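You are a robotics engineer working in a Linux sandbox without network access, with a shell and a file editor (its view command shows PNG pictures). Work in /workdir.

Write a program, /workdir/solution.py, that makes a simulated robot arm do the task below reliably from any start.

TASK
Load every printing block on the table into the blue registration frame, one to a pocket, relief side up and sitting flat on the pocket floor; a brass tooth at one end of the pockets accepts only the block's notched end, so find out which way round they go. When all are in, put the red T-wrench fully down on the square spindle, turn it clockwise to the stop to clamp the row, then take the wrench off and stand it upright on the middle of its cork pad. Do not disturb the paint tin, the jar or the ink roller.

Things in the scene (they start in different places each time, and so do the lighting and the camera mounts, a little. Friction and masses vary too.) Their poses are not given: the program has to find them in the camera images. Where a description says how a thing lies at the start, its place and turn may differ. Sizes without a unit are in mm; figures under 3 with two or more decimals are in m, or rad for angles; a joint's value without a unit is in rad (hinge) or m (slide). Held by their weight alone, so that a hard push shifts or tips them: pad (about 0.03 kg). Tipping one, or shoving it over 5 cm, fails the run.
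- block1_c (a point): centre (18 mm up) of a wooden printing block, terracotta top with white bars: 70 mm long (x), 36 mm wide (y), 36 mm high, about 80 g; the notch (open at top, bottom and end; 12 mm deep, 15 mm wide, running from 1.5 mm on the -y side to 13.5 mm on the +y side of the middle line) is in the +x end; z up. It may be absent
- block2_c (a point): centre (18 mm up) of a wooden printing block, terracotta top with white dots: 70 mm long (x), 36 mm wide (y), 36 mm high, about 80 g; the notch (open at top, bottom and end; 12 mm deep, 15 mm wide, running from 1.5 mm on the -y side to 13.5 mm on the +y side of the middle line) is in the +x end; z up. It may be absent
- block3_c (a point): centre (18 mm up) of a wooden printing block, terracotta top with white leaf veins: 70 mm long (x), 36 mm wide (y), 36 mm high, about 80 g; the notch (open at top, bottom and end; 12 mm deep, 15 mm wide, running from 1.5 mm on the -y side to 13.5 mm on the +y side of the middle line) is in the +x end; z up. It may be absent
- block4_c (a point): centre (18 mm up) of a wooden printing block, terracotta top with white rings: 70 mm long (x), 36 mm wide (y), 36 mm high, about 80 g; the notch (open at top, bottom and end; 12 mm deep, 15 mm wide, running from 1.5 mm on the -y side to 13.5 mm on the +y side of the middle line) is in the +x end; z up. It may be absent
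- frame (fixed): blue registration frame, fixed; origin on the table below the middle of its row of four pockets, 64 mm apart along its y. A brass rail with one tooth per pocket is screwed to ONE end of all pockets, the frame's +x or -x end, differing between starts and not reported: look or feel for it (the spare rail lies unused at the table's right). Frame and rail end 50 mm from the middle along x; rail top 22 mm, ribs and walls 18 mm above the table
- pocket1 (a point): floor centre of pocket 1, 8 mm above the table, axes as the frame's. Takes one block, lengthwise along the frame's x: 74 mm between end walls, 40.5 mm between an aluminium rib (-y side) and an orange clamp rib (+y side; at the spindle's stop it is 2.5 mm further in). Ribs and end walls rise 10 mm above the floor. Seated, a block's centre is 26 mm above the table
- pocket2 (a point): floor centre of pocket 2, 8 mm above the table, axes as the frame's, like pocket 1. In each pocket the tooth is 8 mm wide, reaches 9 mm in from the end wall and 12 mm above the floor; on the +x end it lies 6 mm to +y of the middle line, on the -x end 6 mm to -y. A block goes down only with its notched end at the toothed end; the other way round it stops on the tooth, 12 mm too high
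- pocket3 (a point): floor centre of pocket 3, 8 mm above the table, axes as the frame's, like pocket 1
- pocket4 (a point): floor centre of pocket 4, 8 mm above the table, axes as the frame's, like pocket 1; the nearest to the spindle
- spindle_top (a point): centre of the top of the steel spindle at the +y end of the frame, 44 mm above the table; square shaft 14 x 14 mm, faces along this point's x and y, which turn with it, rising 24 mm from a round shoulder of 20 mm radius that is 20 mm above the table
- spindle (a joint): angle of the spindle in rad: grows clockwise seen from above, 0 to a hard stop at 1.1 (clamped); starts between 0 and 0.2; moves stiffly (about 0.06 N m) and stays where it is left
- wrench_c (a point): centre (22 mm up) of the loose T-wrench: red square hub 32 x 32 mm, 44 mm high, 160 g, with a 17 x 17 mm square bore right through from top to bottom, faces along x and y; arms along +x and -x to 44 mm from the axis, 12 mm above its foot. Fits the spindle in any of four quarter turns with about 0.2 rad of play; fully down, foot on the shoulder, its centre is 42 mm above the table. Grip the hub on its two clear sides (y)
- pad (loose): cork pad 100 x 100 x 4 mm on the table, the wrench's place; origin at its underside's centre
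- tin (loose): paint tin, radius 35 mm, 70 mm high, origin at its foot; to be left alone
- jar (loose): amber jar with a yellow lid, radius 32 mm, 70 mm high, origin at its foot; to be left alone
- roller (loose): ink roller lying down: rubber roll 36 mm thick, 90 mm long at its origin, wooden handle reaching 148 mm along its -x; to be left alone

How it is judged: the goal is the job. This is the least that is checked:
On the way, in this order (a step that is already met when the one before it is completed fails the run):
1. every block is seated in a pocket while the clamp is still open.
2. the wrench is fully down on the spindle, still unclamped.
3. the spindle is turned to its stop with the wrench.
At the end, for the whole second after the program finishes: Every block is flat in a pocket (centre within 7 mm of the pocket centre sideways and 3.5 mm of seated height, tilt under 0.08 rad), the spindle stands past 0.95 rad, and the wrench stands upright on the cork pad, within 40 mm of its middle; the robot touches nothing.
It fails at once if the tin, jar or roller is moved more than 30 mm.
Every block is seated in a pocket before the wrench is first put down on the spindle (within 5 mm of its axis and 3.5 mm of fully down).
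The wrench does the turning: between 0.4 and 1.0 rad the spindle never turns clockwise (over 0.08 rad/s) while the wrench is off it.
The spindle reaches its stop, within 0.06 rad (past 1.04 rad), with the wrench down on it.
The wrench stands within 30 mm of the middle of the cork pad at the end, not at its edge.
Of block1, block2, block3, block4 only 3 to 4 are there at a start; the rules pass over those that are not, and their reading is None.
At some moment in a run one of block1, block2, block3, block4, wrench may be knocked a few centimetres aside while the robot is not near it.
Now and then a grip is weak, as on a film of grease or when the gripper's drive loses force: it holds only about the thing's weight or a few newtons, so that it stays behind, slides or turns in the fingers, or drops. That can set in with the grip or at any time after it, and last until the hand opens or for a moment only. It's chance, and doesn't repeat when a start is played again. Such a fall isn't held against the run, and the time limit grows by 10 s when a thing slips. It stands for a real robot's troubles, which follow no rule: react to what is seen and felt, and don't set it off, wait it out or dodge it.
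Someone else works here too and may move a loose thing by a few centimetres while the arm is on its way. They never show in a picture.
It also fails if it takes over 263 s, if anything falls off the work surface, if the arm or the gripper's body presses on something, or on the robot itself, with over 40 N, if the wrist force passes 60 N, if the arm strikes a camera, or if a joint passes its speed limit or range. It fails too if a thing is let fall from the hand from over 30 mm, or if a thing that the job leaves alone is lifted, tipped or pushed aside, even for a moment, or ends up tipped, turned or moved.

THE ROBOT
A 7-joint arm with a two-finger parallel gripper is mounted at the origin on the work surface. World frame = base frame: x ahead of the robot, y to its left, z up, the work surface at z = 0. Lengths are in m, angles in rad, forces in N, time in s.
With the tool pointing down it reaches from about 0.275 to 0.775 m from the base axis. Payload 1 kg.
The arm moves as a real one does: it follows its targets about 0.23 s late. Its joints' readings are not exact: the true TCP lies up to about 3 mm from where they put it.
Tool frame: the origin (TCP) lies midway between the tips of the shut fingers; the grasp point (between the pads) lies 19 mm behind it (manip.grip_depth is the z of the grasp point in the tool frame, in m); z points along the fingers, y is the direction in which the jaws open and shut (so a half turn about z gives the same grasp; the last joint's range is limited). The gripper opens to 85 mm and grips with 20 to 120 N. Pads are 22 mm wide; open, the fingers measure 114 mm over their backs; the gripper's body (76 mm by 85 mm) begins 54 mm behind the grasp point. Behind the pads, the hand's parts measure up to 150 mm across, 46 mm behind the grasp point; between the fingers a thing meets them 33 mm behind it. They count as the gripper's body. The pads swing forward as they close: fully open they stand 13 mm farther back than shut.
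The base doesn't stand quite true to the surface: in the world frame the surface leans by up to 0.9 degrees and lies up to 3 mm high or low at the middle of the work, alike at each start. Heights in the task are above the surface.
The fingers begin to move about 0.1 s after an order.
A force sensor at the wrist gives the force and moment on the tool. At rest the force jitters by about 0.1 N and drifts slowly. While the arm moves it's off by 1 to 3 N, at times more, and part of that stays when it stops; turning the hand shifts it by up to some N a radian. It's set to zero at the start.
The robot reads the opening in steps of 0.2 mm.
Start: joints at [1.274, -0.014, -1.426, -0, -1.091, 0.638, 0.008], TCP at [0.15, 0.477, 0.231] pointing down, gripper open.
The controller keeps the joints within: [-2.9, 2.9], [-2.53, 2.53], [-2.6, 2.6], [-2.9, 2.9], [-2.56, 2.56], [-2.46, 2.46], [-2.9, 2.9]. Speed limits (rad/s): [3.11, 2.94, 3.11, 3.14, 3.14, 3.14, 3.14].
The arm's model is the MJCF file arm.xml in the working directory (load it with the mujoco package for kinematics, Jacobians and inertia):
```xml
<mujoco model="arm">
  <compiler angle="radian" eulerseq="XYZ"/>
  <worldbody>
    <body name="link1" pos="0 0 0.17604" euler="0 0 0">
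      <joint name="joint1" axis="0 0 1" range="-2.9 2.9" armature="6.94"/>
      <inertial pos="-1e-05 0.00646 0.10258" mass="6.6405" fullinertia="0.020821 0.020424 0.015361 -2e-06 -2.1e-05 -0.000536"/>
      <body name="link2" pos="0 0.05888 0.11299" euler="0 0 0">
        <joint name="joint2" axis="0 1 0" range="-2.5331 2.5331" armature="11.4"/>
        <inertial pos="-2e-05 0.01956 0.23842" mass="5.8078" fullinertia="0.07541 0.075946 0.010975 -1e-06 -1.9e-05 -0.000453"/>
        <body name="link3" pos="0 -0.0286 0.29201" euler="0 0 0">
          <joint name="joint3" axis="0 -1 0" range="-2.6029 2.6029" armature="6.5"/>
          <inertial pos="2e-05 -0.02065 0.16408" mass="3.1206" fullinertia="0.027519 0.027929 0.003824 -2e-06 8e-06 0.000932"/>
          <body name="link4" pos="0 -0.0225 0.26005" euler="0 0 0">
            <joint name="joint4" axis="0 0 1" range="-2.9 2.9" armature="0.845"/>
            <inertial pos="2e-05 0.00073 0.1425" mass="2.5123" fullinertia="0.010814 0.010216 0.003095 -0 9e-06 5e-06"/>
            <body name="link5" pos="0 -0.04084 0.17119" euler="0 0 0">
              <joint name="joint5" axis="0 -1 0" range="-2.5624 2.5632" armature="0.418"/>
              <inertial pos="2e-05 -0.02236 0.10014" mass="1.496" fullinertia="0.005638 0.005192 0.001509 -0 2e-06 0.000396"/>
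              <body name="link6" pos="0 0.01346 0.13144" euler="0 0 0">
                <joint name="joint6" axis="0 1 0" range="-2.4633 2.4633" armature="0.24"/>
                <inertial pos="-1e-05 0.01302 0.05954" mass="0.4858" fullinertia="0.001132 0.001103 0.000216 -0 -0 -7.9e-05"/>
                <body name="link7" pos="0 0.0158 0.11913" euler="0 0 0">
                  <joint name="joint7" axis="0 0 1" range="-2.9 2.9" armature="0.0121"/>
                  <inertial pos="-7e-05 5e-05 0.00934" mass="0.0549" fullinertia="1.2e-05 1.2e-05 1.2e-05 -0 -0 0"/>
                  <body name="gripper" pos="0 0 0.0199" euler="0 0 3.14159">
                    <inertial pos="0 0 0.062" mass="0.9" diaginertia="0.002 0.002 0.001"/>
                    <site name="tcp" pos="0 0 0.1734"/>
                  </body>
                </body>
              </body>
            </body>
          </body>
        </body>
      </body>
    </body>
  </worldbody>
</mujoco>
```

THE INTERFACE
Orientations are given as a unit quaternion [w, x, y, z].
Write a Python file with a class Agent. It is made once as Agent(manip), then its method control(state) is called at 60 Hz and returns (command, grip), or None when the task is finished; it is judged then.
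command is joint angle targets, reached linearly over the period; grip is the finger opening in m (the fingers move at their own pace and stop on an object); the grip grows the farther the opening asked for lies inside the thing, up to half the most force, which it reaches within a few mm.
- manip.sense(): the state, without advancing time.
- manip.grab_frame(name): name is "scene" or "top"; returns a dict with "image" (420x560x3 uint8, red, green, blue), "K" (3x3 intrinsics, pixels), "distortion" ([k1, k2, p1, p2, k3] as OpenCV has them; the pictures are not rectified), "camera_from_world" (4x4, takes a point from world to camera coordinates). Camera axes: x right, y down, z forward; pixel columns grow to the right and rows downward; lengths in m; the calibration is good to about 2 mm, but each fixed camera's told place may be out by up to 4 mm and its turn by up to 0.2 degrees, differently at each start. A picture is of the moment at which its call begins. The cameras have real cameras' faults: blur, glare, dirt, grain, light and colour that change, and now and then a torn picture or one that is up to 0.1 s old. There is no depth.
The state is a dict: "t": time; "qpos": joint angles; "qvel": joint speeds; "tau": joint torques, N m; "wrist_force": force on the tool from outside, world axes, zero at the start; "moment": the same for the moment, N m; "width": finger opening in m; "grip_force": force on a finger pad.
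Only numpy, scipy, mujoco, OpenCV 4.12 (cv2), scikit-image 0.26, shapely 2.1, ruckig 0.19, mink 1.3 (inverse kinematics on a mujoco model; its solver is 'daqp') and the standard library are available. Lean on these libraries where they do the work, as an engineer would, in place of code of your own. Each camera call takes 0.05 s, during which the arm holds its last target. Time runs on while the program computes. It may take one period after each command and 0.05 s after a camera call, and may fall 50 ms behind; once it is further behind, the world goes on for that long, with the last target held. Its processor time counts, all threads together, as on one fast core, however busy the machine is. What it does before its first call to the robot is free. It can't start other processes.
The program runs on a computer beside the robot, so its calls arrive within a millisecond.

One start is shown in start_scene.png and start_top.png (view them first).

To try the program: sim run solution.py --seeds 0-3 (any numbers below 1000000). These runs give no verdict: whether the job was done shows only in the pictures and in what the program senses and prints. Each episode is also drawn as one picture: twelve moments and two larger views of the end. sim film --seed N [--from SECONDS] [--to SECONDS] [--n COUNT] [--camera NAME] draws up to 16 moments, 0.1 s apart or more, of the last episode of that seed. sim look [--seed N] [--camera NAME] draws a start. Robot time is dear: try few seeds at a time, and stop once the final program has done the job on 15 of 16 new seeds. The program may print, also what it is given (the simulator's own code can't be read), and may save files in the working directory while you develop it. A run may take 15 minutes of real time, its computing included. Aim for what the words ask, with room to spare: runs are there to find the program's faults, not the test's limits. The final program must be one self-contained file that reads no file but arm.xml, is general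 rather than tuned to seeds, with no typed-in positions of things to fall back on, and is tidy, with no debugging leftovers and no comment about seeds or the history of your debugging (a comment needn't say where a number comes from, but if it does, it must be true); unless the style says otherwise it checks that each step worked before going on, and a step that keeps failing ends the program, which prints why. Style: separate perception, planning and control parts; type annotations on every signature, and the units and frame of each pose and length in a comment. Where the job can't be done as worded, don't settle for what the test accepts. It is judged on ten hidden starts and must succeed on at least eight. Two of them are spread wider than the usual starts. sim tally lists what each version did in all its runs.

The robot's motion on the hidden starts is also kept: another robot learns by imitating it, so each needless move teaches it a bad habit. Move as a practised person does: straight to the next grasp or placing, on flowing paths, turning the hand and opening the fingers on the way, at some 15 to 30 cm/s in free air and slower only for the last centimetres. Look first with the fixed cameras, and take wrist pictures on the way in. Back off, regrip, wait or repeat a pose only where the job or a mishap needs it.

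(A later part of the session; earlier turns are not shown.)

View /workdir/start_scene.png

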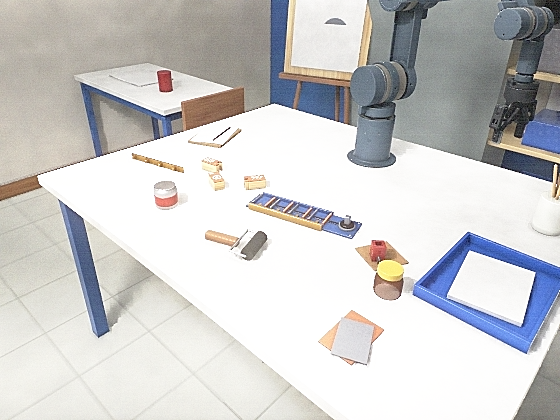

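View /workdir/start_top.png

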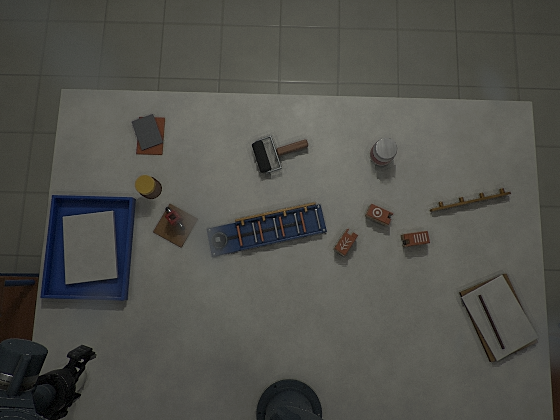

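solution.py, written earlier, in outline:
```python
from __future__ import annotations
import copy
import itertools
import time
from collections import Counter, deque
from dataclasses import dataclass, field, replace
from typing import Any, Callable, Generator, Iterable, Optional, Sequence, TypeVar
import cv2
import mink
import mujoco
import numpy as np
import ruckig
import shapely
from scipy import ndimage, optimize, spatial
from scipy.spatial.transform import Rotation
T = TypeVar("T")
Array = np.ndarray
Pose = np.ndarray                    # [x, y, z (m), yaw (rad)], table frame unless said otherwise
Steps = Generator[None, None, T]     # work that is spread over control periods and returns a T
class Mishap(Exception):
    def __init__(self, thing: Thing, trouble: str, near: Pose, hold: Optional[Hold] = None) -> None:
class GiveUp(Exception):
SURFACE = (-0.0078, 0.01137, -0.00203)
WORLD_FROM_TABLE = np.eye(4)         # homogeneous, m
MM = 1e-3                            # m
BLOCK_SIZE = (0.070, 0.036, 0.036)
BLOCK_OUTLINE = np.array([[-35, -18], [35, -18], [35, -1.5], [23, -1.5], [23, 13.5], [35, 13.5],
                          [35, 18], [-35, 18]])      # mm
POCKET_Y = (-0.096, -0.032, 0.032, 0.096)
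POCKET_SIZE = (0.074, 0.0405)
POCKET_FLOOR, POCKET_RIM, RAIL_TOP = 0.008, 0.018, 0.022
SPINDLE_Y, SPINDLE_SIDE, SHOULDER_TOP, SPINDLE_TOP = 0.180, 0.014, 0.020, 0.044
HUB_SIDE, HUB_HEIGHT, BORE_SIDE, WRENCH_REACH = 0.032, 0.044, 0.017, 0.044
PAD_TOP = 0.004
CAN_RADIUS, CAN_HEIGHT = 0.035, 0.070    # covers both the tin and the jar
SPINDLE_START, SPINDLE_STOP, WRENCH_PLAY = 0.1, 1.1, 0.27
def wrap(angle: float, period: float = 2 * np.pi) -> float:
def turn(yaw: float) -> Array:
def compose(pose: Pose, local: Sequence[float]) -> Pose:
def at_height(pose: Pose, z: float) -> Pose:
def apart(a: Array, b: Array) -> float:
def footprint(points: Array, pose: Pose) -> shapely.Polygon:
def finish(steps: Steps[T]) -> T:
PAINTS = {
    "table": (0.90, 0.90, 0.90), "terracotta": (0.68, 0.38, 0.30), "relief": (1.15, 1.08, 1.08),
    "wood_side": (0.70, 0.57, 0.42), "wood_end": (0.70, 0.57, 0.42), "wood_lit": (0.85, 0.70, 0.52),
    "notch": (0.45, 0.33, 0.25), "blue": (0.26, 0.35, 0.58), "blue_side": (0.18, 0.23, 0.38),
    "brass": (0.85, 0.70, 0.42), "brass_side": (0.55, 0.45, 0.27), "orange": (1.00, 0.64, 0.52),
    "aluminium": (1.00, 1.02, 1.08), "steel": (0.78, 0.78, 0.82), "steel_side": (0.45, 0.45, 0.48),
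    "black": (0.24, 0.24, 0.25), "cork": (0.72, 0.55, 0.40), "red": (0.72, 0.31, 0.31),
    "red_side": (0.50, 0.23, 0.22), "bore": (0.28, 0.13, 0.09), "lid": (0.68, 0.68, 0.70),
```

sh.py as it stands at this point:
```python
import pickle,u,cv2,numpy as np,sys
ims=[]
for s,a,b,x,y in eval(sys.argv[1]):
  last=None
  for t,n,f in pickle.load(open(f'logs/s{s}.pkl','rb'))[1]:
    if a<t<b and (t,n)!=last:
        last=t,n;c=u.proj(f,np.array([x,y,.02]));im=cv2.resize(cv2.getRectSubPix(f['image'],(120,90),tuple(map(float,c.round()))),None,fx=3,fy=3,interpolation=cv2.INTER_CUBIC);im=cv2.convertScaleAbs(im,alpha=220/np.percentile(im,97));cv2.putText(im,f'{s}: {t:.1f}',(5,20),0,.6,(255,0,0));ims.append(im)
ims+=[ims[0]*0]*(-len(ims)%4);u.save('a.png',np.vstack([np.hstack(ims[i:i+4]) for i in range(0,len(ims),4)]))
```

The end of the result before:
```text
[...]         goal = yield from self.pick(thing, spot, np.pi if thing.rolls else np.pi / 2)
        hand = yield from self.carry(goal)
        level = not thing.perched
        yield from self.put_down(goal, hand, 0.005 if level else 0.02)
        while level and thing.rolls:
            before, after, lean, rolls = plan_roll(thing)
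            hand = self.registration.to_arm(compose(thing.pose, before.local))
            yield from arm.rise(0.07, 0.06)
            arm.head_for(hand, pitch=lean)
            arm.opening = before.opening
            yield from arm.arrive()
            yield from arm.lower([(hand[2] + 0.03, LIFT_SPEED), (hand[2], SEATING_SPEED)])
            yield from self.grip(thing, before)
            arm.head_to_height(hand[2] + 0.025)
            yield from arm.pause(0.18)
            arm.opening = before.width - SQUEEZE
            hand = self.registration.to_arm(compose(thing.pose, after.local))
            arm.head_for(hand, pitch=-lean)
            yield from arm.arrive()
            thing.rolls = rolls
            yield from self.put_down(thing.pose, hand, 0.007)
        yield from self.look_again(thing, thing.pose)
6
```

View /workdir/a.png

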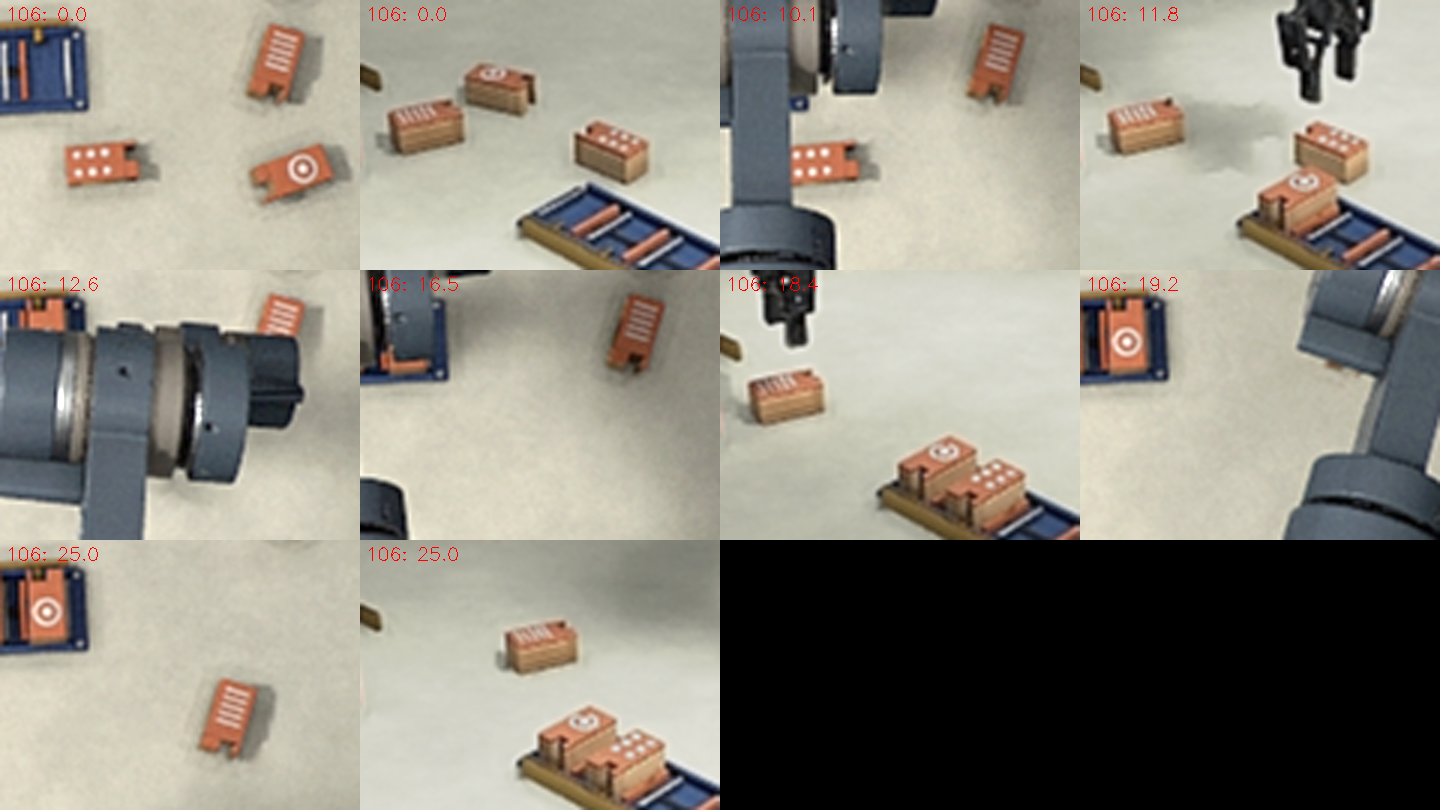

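```bash
cd /workdir; export OMP_NUM_THREADS=1; cat > t12.py <<'E'
from solution import *
import pickle
for s in [0,17,18,19,20,22,23,*range(100,110)]:
    L,S=pickle.load(open(f'logs/s{s}.pkl','rb'));sc=Scene(S[0][2],S[3][2]);arm=Arm();ts=np.array([l['t'] for l in L]);tw=[L[i]['t'] for i in range(1,len(L)) if L[i]['hold'] and not L[i-1]['hold']][-1]
    for t,n,f in S[6:]:
        if n=='top':
            v=View(f)
            for b in sc.blocks:
                for p in range(4):
                    if b.pocket is None and sc.shows_seated(b,p,v): b.pocket,b.pose=p,sc.seat(p)
    o=[]
    for t in(tw-.6,ts[-1]):
        arm.sense(L[np.abs(ts-t).argmin()]);o.append([p for p in range(len(sc.blocks)) if arm.hides(v.eye,at_height(sc.seat(p),.03),.03)])
    v=sc.view('scene',S[-1][2]);r=[]
    for b in sc.blocks: m=finish(sc.fit(b,v,b.placed,3));r.append((b.pocket,round(apart(m.pose,b.pose)*1e3,1),round(m.score,2)))
    print(s,o,r)
E
python t12.py; awk 'length>110{print NR": "$0}' solution.py; python - <<'E'
import re,collections
t=open('/workdir/solution.py').read();c=collections.Counter(re.findall(r'\w+',t))
print([n for n in set(re.findall(r'\b[A-Z][A-Z_]{2,}\b',t)+re.findall(r'def (\w+)',t)+re.findall(r'import (\w+)',t)) if c[n]==1])
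E
```

```text
0 [[], []] [(0, 2.1, 0.72), (3, 2.1, 0.62), (2, 2.4, 0.72), (1, 1.5, 0.68)]
17 [[], []] [(2, 1.5, 0.68), (1, 3.3, 0.65), (0, 1.9, 0.69), (3, 1.8, 0.58)]
18 [[], []] [(3, 2.2, 0.55), (1, 3.7, 0.56), (2, 2.5, 0.53), (0, 2.5, 0.69)]
19 [[], []] [(0, 1.0, 0.67), (3, 1.5, 0.56), (1, 2.1, 0.51), (2, 3.2, 0.59)]
20 [[2, 3], [3]] [(2, 2.1, 0.42), (0, 0.9, 0.58), (3, 2.0, 0.44), (1, 2.0, 0.42)]
22 [[], []] [(3, 0.6, 0.71), (1, 0.3, 0.7), (0, 1.1, 0.72), (2, 1.0, 0.64)]
23 [[], []] [(0, 0.8, 0.72), (1, 0.8, 0.62), (3, 1.2, 0.58), (2, 3.3, 0.65)]
100 [[], []] [(0, 3.2, 0.65), (3, 1.1, 0.64), (2, 2.4, 0.65), (1, 2.5, 0.59)]
101 [[2], [1, 2]] [(0, 0.5, 0.56), (1, 1.6, 0.54), (2, 0.9, 0.55)]
102 [[], []] [(0, 0.9, 0.76), (2, 1.4, 0.59), (1, 0.9, 0.64)]
103 [[], []] [(3, 2.5, 0.61), (0, 5.1, 0.63), (1, 4.1, 0.58), (2, 2.7, 0.61)]
104 [[], []] [(2, 2.5, 0.5), (0, 1.1, 0.61), (1, 1.3, 0.48), (3, 0.6, 0.54)]
105 [[], []] [(0, 1.9, 0.8), (3, 0.5, 0.73), (1, 1.4, 0.73), (2, 2.0, 0.71)]
106 [[], []] [(0, 1.9, 0.62), (2, 1.5, 0.63), (1, 1.5, 0.65)]
107 [[], []] [(1, 1.7, 0.61), (0, 1.1, 0.69), (2, 1.8, 0.62), (3, 1.8, 0.58)]
108 [[], []] [(0, 2.1, 0.73), (1, 1.9, 0.69), (3, 0.6, 0.67), (2, 1.8, 0.71)]
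109 [[], []] [(3, 2.0, 0.53), (1, 2.1, 0.58), (0, 1.2, 0.66), (2, 1.5, 0.54)]
738:         return thing is not self.pad and pose[2] < MM and sole.intersects(footprint(PAD.corners, self.pad.pose))
790:         if match.score < (0.5 if perched else 0.9) * FAIR_SCORE:      # a leaning thing fits its shape less well
820:             rough = finish(search(rest, shape, place, 0.03, np.arange(20) * np.pi / 10, self.ground(thing, place)))
1022:         shapely.MultiPolygon([footprint(side * oblong(-half, half, inner, outer + thick), hand) for side in (-1, 1)])
1037:         grips = [(0.0, [0.0, 0.0, GRIP_HEIGHT, 0.0], HUB_SIDE), (0.003, [0.0, 0.0, 0.025, np.pi / 2], HUB_SIDE)]
1045:                   else pose[2] + shape.corners[:, 2].max()) for shape, pose in scene.others(thing, thing.pose)]
['annotations', 'BORDER_CONSTANT', 'CMP_EQ', 'MORPH_CLOSE', 'WRENCH_REACH', 'TM_CCOEFF_NORMED', 'CMP_GT', 'CAN_HEIGHT', 'numpy', 'RETR_EXTERNAL', 'CHAIN_APPROX_SIMPLE', 'INTER_LINEAR']
```

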